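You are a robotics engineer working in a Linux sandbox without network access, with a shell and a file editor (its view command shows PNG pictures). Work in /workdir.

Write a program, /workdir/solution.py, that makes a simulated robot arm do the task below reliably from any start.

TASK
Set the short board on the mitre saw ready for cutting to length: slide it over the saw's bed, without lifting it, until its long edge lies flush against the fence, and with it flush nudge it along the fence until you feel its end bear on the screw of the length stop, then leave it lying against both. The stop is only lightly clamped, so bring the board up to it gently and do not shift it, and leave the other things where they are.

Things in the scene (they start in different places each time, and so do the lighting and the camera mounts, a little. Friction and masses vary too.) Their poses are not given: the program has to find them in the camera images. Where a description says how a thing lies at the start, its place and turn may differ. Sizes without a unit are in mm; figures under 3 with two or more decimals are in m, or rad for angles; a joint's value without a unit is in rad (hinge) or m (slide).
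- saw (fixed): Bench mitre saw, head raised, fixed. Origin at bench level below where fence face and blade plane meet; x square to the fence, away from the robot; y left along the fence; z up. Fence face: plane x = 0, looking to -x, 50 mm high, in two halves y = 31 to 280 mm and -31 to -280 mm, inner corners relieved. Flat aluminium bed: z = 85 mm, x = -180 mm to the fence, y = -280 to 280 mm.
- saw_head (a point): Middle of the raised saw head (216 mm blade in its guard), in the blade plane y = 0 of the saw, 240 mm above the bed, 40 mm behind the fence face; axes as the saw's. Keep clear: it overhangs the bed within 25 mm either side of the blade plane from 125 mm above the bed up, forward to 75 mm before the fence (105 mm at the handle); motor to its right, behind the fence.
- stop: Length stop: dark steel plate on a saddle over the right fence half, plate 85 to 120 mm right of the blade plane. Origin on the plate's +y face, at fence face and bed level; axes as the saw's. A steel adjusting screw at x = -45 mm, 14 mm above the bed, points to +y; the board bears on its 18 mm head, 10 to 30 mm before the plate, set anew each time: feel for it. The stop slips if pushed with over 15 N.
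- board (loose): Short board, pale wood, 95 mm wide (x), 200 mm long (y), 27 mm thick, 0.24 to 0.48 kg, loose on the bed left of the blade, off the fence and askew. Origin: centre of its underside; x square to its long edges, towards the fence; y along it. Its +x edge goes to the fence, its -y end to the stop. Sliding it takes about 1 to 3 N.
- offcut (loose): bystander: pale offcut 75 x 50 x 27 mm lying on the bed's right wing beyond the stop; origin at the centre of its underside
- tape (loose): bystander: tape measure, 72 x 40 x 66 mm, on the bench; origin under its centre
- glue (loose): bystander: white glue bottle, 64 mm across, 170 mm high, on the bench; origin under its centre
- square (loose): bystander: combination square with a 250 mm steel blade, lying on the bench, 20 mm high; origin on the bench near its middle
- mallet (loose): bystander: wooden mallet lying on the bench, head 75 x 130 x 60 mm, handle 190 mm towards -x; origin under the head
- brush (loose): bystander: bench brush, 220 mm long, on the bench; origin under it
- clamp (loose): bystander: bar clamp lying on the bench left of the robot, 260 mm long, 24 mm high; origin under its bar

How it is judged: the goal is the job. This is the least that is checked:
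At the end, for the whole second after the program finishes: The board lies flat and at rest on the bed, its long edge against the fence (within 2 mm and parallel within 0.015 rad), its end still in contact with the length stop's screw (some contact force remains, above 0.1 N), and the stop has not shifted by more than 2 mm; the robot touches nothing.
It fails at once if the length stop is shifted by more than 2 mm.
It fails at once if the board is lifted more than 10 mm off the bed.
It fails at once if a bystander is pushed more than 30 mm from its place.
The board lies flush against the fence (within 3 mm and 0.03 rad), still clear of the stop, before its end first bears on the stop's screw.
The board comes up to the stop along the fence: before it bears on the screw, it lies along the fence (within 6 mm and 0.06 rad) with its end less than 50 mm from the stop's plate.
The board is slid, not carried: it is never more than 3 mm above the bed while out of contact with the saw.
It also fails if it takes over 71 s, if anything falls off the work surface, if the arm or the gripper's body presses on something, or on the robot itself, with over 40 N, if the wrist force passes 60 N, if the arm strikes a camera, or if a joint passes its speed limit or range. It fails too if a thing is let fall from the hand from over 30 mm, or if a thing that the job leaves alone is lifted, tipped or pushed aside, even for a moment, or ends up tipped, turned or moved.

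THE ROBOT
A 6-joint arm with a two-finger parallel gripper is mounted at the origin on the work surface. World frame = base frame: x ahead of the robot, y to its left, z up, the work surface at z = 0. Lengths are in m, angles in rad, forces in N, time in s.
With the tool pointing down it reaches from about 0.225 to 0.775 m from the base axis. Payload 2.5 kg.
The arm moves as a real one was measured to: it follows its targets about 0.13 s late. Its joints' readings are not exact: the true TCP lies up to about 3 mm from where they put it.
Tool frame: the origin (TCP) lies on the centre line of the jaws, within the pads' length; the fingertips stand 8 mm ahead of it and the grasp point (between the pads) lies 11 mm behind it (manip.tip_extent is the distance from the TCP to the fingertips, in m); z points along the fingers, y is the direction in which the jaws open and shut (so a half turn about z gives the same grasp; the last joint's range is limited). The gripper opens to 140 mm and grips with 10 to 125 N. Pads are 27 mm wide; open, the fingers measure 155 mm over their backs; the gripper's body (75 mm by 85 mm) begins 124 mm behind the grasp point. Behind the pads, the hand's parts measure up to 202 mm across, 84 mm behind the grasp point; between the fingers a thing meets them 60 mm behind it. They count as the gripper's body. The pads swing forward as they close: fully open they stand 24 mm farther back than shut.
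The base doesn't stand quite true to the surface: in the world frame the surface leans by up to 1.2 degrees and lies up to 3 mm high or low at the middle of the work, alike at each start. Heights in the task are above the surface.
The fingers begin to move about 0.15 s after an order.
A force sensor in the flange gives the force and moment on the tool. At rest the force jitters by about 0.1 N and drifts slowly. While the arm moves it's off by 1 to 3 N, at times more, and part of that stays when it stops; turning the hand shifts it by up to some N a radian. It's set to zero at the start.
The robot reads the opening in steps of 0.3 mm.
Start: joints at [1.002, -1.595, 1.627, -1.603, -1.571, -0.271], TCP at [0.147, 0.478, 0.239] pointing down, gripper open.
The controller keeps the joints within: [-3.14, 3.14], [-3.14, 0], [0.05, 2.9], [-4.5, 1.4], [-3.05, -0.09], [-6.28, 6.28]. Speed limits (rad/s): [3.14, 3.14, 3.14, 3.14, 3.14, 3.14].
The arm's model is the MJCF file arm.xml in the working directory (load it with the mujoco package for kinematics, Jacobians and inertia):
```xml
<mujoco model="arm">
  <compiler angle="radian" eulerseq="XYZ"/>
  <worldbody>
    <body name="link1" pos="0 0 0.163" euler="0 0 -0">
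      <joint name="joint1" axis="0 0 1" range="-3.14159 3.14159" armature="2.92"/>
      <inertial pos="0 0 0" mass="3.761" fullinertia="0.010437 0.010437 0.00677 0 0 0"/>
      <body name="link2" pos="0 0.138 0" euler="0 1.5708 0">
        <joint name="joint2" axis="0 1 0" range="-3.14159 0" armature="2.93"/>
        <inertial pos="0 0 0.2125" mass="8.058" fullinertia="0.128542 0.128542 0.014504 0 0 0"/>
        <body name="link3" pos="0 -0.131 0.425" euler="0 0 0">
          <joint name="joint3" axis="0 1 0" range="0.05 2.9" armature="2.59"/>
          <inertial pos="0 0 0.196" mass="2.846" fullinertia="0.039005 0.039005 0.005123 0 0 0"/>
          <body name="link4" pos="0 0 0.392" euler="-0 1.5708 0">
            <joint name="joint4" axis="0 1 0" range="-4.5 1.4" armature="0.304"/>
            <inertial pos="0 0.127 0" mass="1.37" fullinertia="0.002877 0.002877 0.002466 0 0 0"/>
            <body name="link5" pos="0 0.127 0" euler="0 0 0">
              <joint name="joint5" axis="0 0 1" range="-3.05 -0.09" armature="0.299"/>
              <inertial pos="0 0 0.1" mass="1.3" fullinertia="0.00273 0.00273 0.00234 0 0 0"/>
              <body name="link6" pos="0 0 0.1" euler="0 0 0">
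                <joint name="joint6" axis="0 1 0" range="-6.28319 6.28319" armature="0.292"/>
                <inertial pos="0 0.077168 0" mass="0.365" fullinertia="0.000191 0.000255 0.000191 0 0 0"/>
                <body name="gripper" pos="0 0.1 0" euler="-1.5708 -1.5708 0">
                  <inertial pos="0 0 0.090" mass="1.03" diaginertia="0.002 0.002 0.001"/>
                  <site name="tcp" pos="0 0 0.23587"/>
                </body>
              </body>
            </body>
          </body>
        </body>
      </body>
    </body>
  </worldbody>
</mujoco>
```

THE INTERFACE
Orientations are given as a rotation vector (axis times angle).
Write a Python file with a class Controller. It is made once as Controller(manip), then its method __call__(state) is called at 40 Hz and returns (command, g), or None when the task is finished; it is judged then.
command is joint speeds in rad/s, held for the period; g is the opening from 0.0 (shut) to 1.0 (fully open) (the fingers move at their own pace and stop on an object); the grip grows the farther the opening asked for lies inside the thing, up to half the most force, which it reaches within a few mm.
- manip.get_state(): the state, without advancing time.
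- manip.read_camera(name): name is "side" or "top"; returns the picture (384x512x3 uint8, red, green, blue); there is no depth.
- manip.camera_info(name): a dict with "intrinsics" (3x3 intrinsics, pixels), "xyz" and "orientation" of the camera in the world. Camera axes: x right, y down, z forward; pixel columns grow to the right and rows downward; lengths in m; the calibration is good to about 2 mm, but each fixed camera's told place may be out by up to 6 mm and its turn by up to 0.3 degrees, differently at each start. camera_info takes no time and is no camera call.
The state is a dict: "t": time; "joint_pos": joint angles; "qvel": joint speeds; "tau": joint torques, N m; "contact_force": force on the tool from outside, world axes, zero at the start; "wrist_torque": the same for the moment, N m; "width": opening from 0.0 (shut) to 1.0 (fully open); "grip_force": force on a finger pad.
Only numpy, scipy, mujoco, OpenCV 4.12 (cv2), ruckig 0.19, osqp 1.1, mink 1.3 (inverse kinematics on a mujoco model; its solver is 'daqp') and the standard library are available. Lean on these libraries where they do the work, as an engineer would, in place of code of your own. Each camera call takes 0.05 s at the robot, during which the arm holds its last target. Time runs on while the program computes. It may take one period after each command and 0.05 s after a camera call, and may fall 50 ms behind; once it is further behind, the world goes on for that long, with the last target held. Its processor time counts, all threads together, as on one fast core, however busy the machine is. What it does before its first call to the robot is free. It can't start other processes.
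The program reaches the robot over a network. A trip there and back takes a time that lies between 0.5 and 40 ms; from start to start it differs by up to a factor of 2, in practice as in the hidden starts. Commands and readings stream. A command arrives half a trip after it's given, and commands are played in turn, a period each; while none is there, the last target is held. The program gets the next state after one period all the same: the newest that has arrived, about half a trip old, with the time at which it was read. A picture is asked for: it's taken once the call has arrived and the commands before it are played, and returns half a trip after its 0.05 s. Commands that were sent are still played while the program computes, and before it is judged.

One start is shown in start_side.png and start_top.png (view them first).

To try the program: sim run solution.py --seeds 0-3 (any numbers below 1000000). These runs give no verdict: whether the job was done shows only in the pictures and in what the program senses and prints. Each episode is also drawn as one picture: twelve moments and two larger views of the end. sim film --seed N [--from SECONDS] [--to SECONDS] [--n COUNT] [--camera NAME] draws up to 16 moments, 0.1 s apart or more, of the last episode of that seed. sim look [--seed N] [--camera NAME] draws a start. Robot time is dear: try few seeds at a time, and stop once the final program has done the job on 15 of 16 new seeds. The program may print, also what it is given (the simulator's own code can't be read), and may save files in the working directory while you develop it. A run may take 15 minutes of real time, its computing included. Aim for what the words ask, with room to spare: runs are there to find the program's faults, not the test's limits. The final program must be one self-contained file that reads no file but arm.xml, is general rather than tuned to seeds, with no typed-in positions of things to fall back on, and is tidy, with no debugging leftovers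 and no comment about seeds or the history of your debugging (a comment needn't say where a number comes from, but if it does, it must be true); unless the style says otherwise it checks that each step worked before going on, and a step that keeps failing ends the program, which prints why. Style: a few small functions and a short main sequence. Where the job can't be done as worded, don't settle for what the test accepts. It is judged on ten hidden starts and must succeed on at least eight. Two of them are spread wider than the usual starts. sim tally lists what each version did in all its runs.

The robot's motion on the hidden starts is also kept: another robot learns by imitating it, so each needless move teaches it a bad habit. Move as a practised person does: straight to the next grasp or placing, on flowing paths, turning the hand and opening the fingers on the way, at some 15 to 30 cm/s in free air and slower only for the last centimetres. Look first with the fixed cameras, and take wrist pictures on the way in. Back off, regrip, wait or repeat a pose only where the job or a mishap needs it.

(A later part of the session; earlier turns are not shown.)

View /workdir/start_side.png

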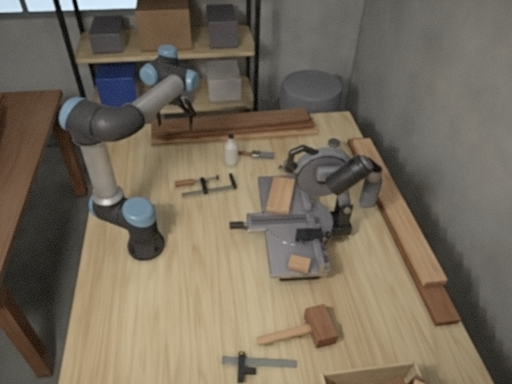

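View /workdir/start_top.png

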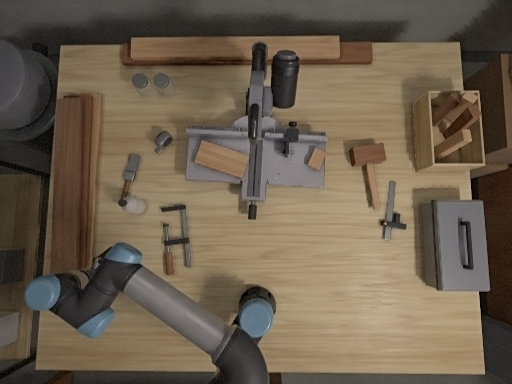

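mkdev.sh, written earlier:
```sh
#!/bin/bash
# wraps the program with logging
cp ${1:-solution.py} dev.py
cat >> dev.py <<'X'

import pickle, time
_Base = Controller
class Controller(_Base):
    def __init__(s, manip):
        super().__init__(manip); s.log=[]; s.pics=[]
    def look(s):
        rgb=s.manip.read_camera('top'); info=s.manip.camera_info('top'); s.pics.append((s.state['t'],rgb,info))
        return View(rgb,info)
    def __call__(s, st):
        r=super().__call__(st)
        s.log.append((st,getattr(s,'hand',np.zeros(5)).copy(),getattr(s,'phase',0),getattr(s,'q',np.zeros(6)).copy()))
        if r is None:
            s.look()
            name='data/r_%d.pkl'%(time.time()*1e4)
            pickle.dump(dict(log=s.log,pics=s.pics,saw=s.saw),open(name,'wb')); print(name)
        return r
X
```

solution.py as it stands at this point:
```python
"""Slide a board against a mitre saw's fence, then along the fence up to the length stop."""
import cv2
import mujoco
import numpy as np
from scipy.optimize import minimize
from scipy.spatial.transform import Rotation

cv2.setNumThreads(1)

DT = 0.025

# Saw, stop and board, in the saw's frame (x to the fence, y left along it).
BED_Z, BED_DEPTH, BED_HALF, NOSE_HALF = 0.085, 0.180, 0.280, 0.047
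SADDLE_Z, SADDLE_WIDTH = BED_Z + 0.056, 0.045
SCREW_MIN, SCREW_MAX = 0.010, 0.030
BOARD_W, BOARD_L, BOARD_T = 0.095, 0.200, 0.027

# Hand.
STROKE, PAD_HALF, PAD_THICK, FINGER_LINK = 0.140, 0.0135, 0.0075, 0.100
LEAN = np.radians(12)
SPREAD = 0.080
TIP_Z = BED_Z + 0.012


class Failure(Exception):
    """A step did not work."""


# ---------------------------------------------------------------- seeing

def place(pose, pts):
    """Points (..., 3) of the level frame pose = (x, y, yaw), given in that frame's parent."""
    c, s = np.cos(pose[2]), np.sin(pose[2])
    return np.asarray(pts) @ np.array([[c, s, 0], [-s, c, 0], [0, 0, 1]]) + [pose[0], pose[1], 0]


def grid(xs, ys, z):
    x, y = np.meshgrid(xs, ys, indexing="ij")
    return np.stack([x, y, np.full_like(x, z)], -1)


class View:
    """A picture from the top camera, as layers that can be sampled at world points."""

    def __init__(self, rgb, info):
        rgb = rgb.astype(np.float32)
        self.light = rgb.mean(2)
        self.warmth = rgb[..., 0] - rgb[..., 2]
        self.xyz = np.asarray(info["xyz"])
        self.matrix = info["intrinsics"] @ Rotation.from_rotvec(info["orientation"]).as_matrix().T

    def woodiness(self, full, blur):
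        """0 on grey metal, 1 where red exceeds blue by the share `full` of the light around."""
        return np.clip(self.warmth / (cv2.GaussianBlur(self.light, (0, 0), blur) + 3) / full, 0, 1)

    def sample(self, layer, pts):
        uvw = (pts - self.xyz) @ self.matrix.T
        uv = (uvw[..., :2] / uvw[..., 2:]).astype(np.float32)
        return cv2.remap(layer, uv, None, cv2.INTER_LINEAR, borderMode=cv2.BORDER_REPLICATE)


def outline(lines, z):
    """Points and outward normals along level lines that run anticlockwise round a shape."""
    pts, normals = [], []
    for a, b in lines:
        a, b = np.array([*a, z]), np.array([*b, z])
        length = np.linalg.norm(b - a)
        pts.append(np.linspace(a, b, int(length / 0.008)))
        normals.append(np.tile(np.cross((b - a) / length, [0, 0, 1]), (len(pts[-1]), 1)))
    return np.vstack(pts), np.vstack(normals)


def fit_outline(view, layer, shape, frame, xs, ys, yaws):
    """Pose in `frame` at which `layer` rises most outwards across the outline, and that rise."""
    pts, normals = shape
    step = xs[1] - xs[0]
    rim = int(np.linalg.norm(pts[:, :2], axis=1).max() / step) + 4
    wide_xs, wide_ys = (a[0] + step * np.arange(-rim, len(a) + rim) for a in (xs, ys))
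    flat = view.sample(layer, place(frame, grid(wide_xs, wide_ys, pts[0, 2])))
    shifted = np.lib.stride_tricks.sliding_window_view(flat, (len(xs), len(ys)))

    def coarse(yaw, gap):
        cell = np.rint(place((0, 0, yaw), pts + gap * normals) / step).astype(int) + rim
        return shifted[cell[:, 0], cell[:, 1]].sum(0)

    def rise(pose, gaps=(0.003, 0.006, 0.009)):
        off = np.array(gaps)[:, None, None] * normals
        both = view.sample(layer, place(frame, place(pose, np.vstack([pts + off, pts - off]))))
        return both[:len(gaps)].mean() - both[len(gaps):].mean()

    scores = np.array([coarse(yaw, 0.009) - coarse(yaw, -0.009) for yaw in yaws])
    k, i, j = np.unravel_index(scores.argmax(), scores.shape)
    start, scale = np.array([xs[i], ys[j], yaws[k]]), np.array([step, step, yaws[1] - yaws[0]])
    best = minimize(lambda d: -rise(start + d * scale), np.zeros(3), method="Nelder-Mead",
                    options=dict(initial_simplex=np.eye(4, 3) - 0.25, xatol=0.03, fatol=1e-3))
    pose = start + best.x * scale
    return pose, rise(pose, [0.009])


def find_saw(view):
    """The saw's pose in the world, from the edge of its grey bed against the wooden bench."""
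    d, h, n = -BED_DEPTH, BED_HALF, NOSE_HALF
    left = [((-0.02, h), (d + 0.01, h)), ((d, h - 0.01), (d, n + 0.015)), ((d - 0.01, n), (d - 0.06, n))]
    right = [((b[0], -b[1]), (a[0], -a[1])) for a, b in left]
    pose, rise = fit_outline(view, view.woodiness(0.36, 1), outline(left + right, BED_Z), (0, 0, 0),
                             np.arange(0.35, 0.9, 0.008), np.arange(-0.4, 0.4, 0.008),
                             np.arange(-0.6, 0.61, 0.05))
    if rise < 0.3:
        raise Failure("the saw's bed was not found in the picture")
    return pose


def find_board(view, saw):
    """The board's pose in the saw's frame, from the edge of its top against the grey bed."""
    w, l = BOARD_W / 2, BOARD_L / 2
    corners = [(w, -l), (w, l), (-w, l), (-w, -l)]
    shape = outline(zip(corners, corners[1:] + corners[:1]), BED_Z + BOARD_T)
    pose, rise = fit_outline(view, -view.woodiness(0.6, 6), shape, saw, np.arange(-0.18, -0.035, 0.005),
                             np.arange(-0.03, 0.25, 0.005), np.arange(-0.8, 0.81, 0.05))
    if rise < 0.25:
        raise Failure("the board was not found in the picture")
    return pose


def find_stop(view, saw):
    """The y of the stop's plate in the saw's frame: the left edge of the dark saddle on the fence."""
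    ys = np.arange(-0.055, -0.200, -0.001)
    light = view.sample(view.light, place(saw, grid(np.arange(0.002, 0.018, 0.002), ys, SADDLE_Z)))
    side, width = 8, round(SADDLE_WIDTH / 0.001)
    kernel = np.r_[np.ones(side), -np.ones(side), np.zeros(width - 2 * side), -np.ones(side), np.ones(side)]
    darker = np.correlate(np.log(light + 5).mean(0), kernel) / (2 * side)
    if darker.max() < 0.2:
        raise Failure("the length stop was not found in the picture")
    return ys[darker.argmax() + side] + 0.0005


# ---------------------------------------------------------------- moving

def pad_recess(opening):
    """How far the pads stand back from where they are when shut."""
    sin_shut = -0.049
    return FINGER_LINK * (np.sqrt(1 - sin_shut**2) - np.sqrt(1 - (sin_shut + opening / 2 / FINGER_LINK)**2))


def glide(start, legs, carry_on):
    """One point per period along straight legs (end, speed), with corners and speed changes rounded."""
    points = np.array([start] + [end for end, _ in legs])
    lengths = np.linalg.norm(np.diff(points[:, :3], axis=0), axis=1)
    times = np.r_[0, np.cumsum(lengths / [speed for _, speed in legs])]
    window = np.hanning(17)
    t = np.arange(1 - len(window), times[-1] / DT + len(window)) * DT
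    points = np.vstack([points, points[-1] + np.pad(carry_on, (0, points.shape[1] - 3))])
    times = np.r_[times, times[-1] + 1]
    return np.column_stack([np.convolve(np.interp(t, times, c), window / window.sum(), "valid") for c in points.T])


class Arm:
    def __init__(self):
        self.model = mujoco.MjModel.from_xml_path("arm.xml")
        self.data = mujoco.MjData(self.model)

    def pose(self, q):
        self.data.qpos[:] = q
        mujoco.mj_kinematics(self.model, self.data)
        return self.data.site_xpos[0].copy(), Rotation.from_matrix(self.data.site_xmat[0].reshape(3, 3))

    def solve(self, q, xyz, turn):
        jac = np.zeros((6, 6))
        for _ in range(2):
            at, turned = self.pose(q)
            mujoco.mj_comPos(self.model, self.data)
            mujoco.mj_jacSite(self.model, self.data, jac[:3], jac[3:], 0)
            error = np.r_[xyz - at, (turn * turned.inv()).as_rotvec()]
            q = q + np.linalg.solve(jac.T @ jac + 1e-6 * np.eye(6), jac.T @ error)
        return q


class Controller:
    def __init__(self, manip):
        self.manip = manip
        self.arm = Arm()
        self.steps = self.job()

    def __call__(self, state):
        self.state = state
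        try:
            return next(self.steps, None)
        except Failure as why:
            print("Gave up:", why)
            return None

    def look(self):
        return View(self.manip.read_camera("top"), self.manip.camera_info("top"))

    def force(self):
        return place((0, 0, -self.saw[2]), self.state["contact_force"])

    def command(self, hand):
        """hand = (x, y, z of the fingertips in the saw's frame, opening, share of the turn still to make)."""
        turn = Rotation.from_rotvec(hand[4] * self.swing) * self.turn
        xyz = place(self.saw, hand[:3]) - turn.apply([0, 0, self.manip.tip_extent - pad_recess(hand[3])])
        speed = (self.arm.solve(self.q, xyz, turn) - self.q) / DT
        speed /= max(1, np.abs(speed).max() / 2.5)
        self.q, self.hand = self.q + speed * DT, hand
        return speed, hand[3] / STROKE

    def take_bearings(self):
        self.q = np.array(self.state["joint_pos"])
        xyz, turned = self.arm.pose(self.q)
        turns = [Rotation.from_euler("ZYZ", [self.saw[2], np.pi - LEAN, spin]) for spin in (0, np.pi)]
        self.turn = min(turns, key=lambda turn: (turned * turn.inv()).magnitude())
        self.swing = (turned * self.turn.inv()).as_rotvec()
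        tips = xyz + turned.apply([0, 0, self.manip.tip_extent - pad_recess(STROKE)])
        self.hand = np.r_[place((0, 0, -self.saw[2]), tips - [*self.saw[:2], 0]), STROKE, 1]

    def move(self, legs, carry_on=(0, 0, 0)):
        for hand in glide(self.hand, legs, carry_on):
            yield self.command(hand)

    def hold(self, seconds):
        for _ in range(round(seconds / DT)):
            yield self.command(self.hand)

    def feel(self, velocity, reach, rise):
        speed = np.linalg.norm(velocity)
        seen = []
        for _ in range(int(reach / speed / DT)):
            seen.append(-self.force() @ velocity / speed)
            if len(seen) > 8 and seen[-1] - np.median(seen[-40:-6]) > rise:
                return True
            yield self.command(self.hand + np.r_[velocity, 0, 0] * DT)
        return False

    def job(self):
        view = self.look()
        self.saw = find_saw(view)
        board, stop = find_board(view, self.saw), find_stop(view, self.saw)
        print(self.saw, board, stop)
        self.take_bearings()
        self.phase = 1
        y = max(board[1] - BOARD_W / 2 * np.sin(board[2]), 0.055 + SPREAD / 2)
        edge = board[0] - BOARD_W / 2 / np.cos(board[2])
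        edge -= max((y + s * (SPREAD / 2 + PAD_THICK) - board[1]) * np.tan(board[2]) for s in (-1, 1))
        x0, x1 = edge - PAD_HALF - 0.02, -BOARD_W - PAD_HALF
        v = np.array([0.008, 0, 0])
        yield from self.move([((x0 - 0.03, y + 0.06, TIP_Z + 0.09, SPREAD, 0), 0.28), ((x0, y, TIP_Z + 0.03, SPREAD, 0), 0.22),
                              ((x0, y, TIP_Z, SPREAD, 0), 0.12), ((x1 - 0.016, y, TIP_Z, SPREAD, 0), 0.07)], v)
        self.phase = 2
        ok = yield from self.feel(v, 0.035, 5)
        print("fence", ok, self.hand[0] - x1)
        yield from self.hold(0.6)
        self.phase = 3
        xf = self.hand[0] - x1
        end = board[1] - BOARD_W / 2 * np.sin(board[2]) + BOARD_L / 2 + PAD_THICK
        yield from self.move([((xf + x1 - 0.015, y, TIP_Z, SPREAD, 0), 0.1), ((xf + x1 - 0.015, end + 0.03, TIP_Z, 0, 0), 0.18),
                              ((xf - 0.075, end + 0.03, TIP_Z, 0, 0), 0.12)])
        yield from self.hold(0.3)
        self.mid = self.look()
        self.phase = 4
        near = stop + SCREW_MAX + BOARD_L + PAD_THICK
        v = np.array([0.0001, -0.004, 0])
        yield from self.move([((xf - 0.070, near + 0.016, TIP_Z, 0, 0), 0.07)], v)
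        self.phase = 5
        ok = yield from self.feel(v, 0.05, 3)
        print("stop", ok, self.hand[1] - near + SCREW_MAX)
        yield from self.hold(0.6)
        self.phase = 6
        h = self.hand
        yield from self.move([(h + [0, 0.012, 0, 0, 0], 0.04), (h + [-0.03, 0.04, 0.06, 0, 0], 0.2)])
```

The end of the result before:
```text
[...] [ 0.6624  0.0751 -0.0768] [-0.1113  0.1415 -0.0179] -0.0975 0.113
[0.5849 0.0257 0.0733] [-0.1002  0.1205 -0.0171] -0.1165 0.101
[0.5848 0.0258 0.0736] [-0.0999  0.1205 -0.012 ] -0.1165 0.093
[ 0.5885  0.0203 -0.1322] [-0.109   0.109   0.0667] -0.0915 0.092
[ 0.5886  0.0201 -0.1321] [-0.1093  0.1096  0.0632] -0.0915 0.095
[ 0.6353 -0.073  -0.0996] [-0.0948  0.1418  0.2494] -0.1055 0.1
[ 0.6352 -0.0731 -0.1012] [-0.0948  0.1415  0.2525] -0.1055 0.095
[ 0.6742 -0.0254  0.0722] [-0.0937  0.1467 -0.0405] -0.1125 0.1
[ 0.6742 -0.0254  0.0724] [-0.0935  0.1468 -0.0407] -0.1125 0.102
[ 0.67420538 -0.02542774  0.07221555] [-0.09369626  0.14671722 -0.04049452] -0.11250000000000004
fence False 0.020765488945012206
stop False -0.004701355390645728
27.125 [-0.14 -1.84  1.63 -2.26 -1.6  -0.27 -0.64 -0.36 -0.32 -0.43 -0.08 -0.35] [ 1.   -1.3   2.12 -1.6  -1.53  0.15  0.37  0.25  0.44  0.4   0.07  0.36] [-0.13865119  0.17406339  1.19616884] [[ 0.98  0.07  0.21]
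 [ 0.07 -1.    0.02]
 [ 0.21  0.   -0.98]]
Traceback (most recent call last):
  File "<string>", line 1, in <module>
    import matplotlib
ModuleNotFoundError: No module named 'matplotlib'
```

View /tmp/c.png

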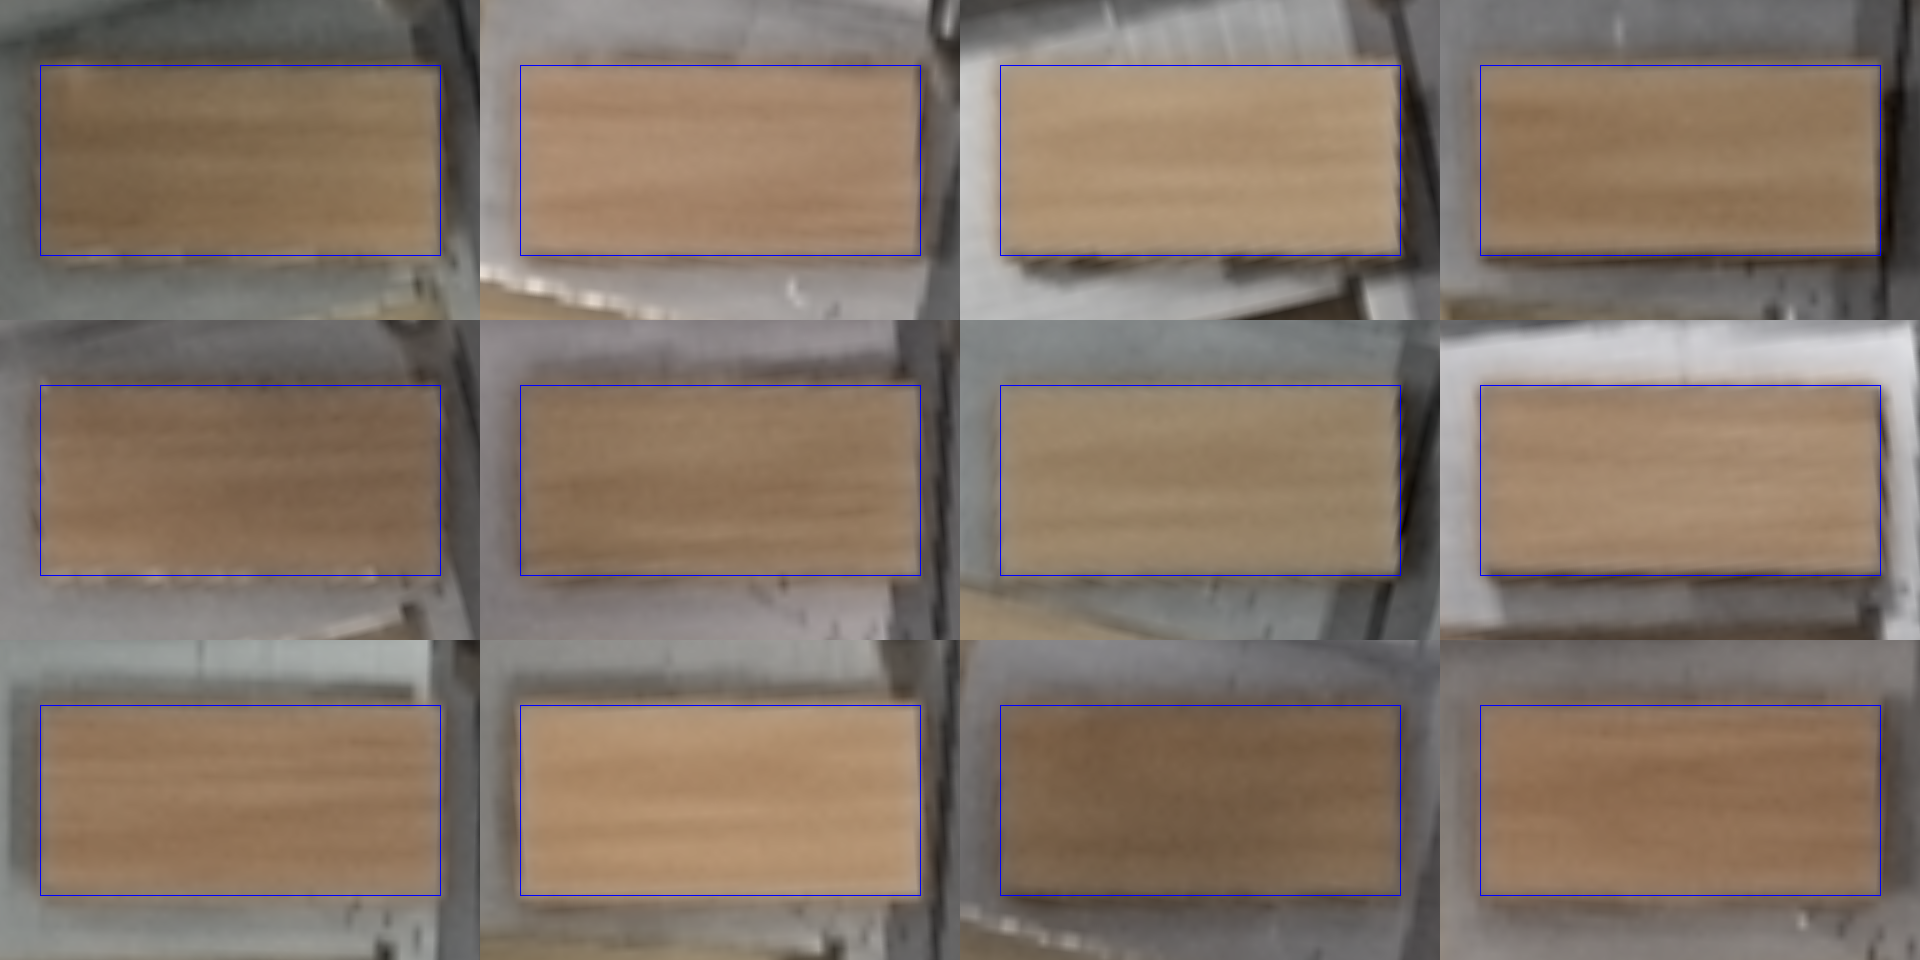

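```bash
cd /workdir; ./mkdev.sh; time sim run dev.py --seeds 0; ls pics
cat > plot.py <<'E'
import sys,pickle,glob
from solution import *
def load(f):
    d=pickle.load(open(f,'rb'));L=d['log'];saw=d['saw'];arm=Arm()
    t=np.array([l[0]['t'] for l in L]);F=place((0,0,-saw[2]),np.array([l[0]['contact_force'] for l in L]))
    M=place((0,0,-saw[2]),np.array([l[0]['wrist_torque'] for l in L]))
    H=np.array([l[1] for l in L]);ph=np.array([l[2] for l in L]);W=np.array([l[0]['width'] for l in L])*STROKE
    P=[]
    for l,w in zip(L,W):
        x,r=arm.pose(l[0]['joint_pos']);P.append(place((0,0,-saw[2]),x+r.apply([0,0,.008-pad_recess(w)])-[*saw[:2],0]))
    return dict(d,t=t,F=F,M=M,H=H,ph=ph,W=W,P=np.array(P))
def panel(t,Y,lo,hi,step,ph,name,h=260,w=1800):
    im=np.full((h,w,3),255,np.uint8);X=lambda a:((a-t[0])/(t[-1]-t[0])*(w-50)+45);V=lambda y:(hi-y)/(hi-lo)*h
    for v in np.arange(lo,hi,step):cv2.line(im,(45,int(V(v))),(w,int(V(v))),(220,)*3);cv2.putText(im,'%g'%round(v,3),(0,int(V(v))),0,.4,(0,0,0))
    for s in range(int(t[0])+1,int(t[-1])+1):cv2.line(im,(int(X(s)),0),(int(X(s)),h),(220,)*3);cv2.putText(im,str(s),(int(X(s)),12),0,.4,(0,0,0))
    for i in np.nonzero(np.diff(ph))[0]:cv2.line(im,(int(X(t[i])),0),(int(X(t[i])),h),(0,0,0))
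    for y,c in zip(Y.T,[(0,0,255),(0,160,0),(255,0,0),(0,0,0)]):cv2.polylines(im,[np.c_[X(t),V(y)].astype(np.int32)],False,c,1,cv2.LINE_AA)
    cv2.putText(im,name,(60,30),0,.6,(0,0,0));return im
if __name__=='__main__':
    n=int(sys.argv[1]);out=[]
    for f in sorted(glob.glob('data/r_*'))[-n:]:
        d=load(f);t,ph=d['t'],d['ph']
        out.append(panel(t,d['F'],-14,14,2,ph,'F '+f,h=330))
        if n==1: out+=[panel(t,d['M'],-2,2,.5,ph,'M'),panel(t,np.c_[d['P'],d['W']],-.25,.35,.05,ph,'pos'),panel(t,(d['P']-d['H'][:,:3])*1e3,-5,5,1,ph,'err')]
    cv2.imwrite('/tmp/p.png',np.vstack(out))
E
python plot.py 1
```

View /tmp/p.png

```text
seed 0: ran (17.62 s)
  peaks (forces smoothed over 0.04 s; joint_speed as a share of its limit): {'wrist_N': 17.73, 'joint_speed': 0.2}
  printed:
    [ 0.60883496  0.04403496 -0.13688617] [-0.09545393  0.13699905  0.23881793] -0.11550000000000005
    fence True -0.0037859626479429392
    stop True 0.02506356963098008
    data/r_17992233998831.pkl
seed 0 drawn, picture: /workdir/pics/film_13_0.png
1 run
film_13_0.png
look_1.png

real	0m57.628s
user	0m0.091s
sys	0m0.027s
```

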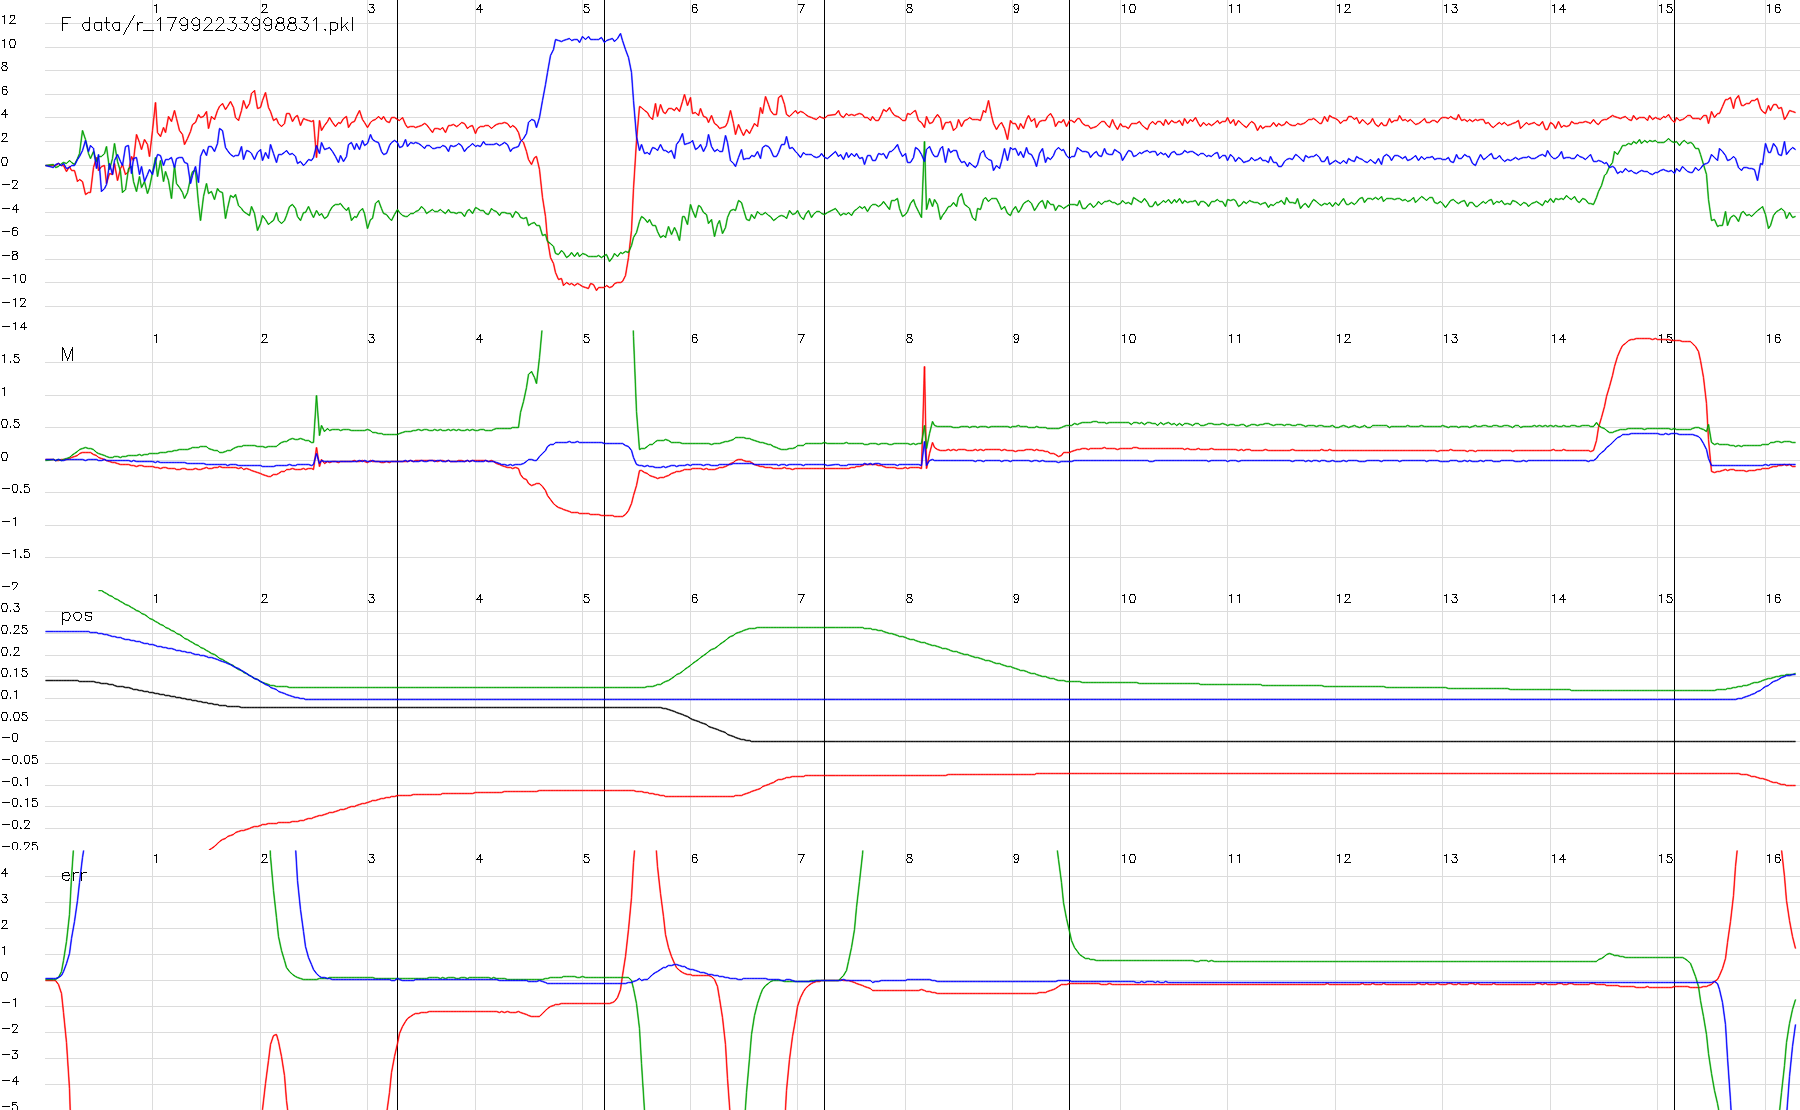

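View /workdir/pics/film_13_0.png

```bash
cd /workdir; cat > pics.py <<'E'
import sys,pickle,glob
from solution import *
out=[]
for f in sorted(glob.glob('data/r_*'))[-int(sys.argv[1]):]:
    d=pickle.load(open(f,'rb'));row=[]
    for t,rgb,info in d['pics']:
        v=View(rgb,info)
        try: b=find_board(v,d['saw']); s=find_stop(v,d['saw']);print(f,round(t,2),b.round(4),'gap fence %.1f'%((-b[0]-.0475)*1e3),'stop %.4f'%s,'end-plate %.1f'%((b[1]-.1-s)*1e3))
        except Failure as e: print(f,e)
        row.append(v.sample(rgb,place(d['saw'],grid(np.arange(.06,-.24,-.001),np.arange(.32,-.2,-.001),.112)))[...,::-1])
    out.append(np.hstack((row+[0*row[0]]*4)[:4]))
cv2.imwrite('/tmp/q.png',np.vstack(out))
E
python pics.py 1; sim film --seed 0 --camera xx 2>&1 | tail -3
```

View /tmp/q.png

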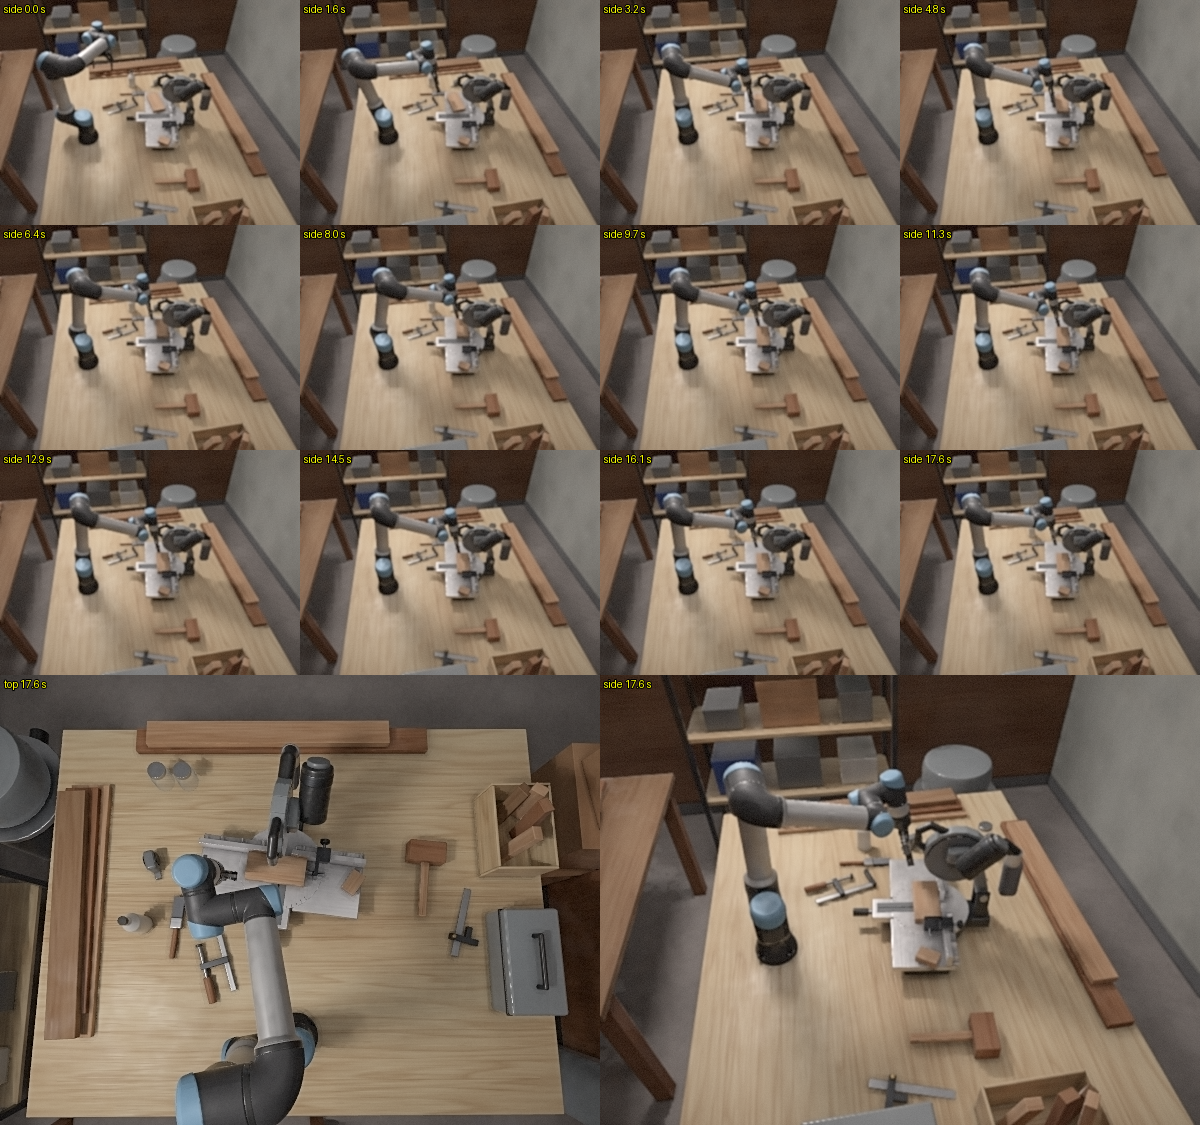

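```text
data/r_17992233998831.pkl 0.0 [-0.0955  0.137   0.2388] gap fence 48.0 stop -0.1155 end-plate 152.5
data/r_17992233998831.pkl 7.28 [-0.042   0.1238 -0.0787] gap fence -5.5 stop -0.1155 end-plate 139.3
data/r_17992233998831.pkl 16.27 [-0.0486  0.0138  0.0148] gap fence 1.1 stop -0.1155 end-plate 29.3
refused: cameras: side, top
```

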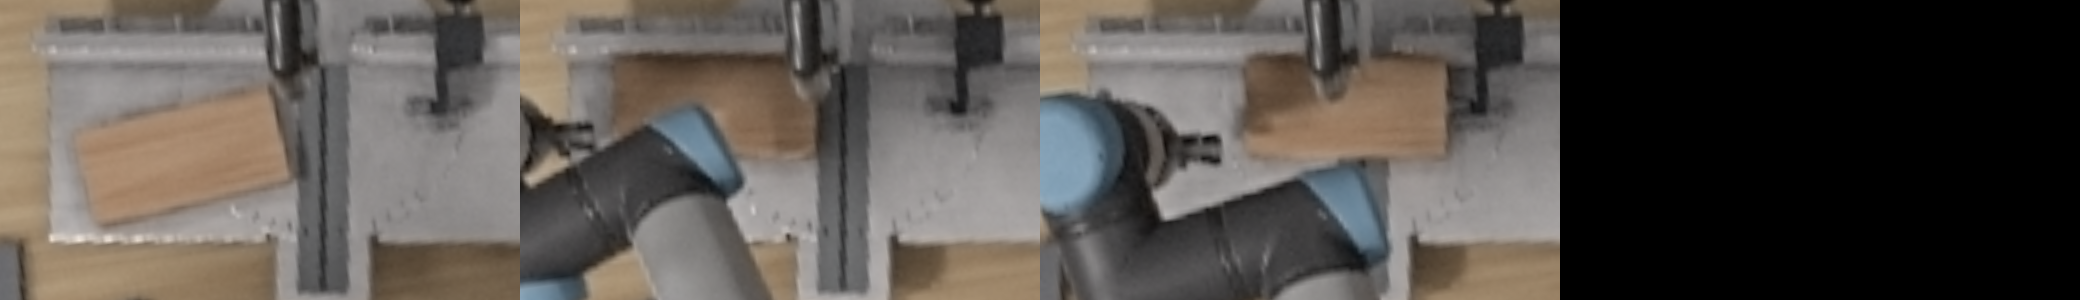

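```bash
cd /workdir; python - <<'E'
s=open('solution.py').read()
s=s.replace('''        self.phase = 4
''','''        def probe():
            h=self.hand.copy()
            yield from self.feel(np.array([0,0,-.006]),.025,2.5)
            yield from self.hold(.3)
            x,r=self.arm.pose(self.state['joint_pos'])
            print('bed',(x+r.apply([0,0,.008])).round(4), self.force().round(1))
            yield from self.move([(h,.05)])
        self.probe=probe
        yield from probe()
        self.phase=7
        yield from self.move([(self.hand+[0,-.045,0,0,0],.025)],np.array([0,-.003,0]))
        for _ in range(20): yield self.command(self.hand+[0,-.003*DT,0,0,0])
        self.phase=8
        yield from self.hold(3)
        self.phase = 4
''').replace('''        yield from self.hold(0.6)
        self.phase = 6''','''        yield from self.hold(2)
        self.phase = 9
        for sg in (1,-1):
            for _ in range(100): yield self.command(self.hand+[0,sg*.0006*DT,0,0,0])
            yield from self.hold(1)
        self.phase = 6''').replace('''(h + [-0.03, 0.04, 0.06, 0, 0], 0.2)])''','''(h + [-0.08, 0.012, 0.0, 0, 0], 0.1)])
        yield from self.probe()
        yield from self.move([(self.hand+[0,-.24,0,0,0],.15)])
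        yield from self.probe()
''')
open('/tmp/exp.py','w').write(s)
E
./mkdev.sh /tmp/exp.py; sim run dev.py --seeds 2; python plot.py 1
```

View /tmp/p.png

```text
seed 2: ran (39.0 s)
  peaks (forces smoothed over 0.04 s; joint_speed as a share of its limit): {'wrist_N': 19.04, 'joint_speed': 0.21}
  printed:
    [ 0.66525799 -0.08476406 -0.11822567] [-0.1060948   0.1052486   0.08513164] -0.11050000000000004
    fence True -0.007689738308710739
    bed [0.6114 0.1621 0.0948] [-7.1 -2.5  9.4]
    stop True 0.02329235442940486
    bed [0.525  0.0651 0.092 ] [-9.6 -1.5 13.5]
    bed [ 0.4966 -0.1733  0.0892] [-8.6  1.8 13.2]
    data/r_17992235741242.pkl
seed 2 drawn, picture: /workdir/pics/film_14_2.png
1 run
```

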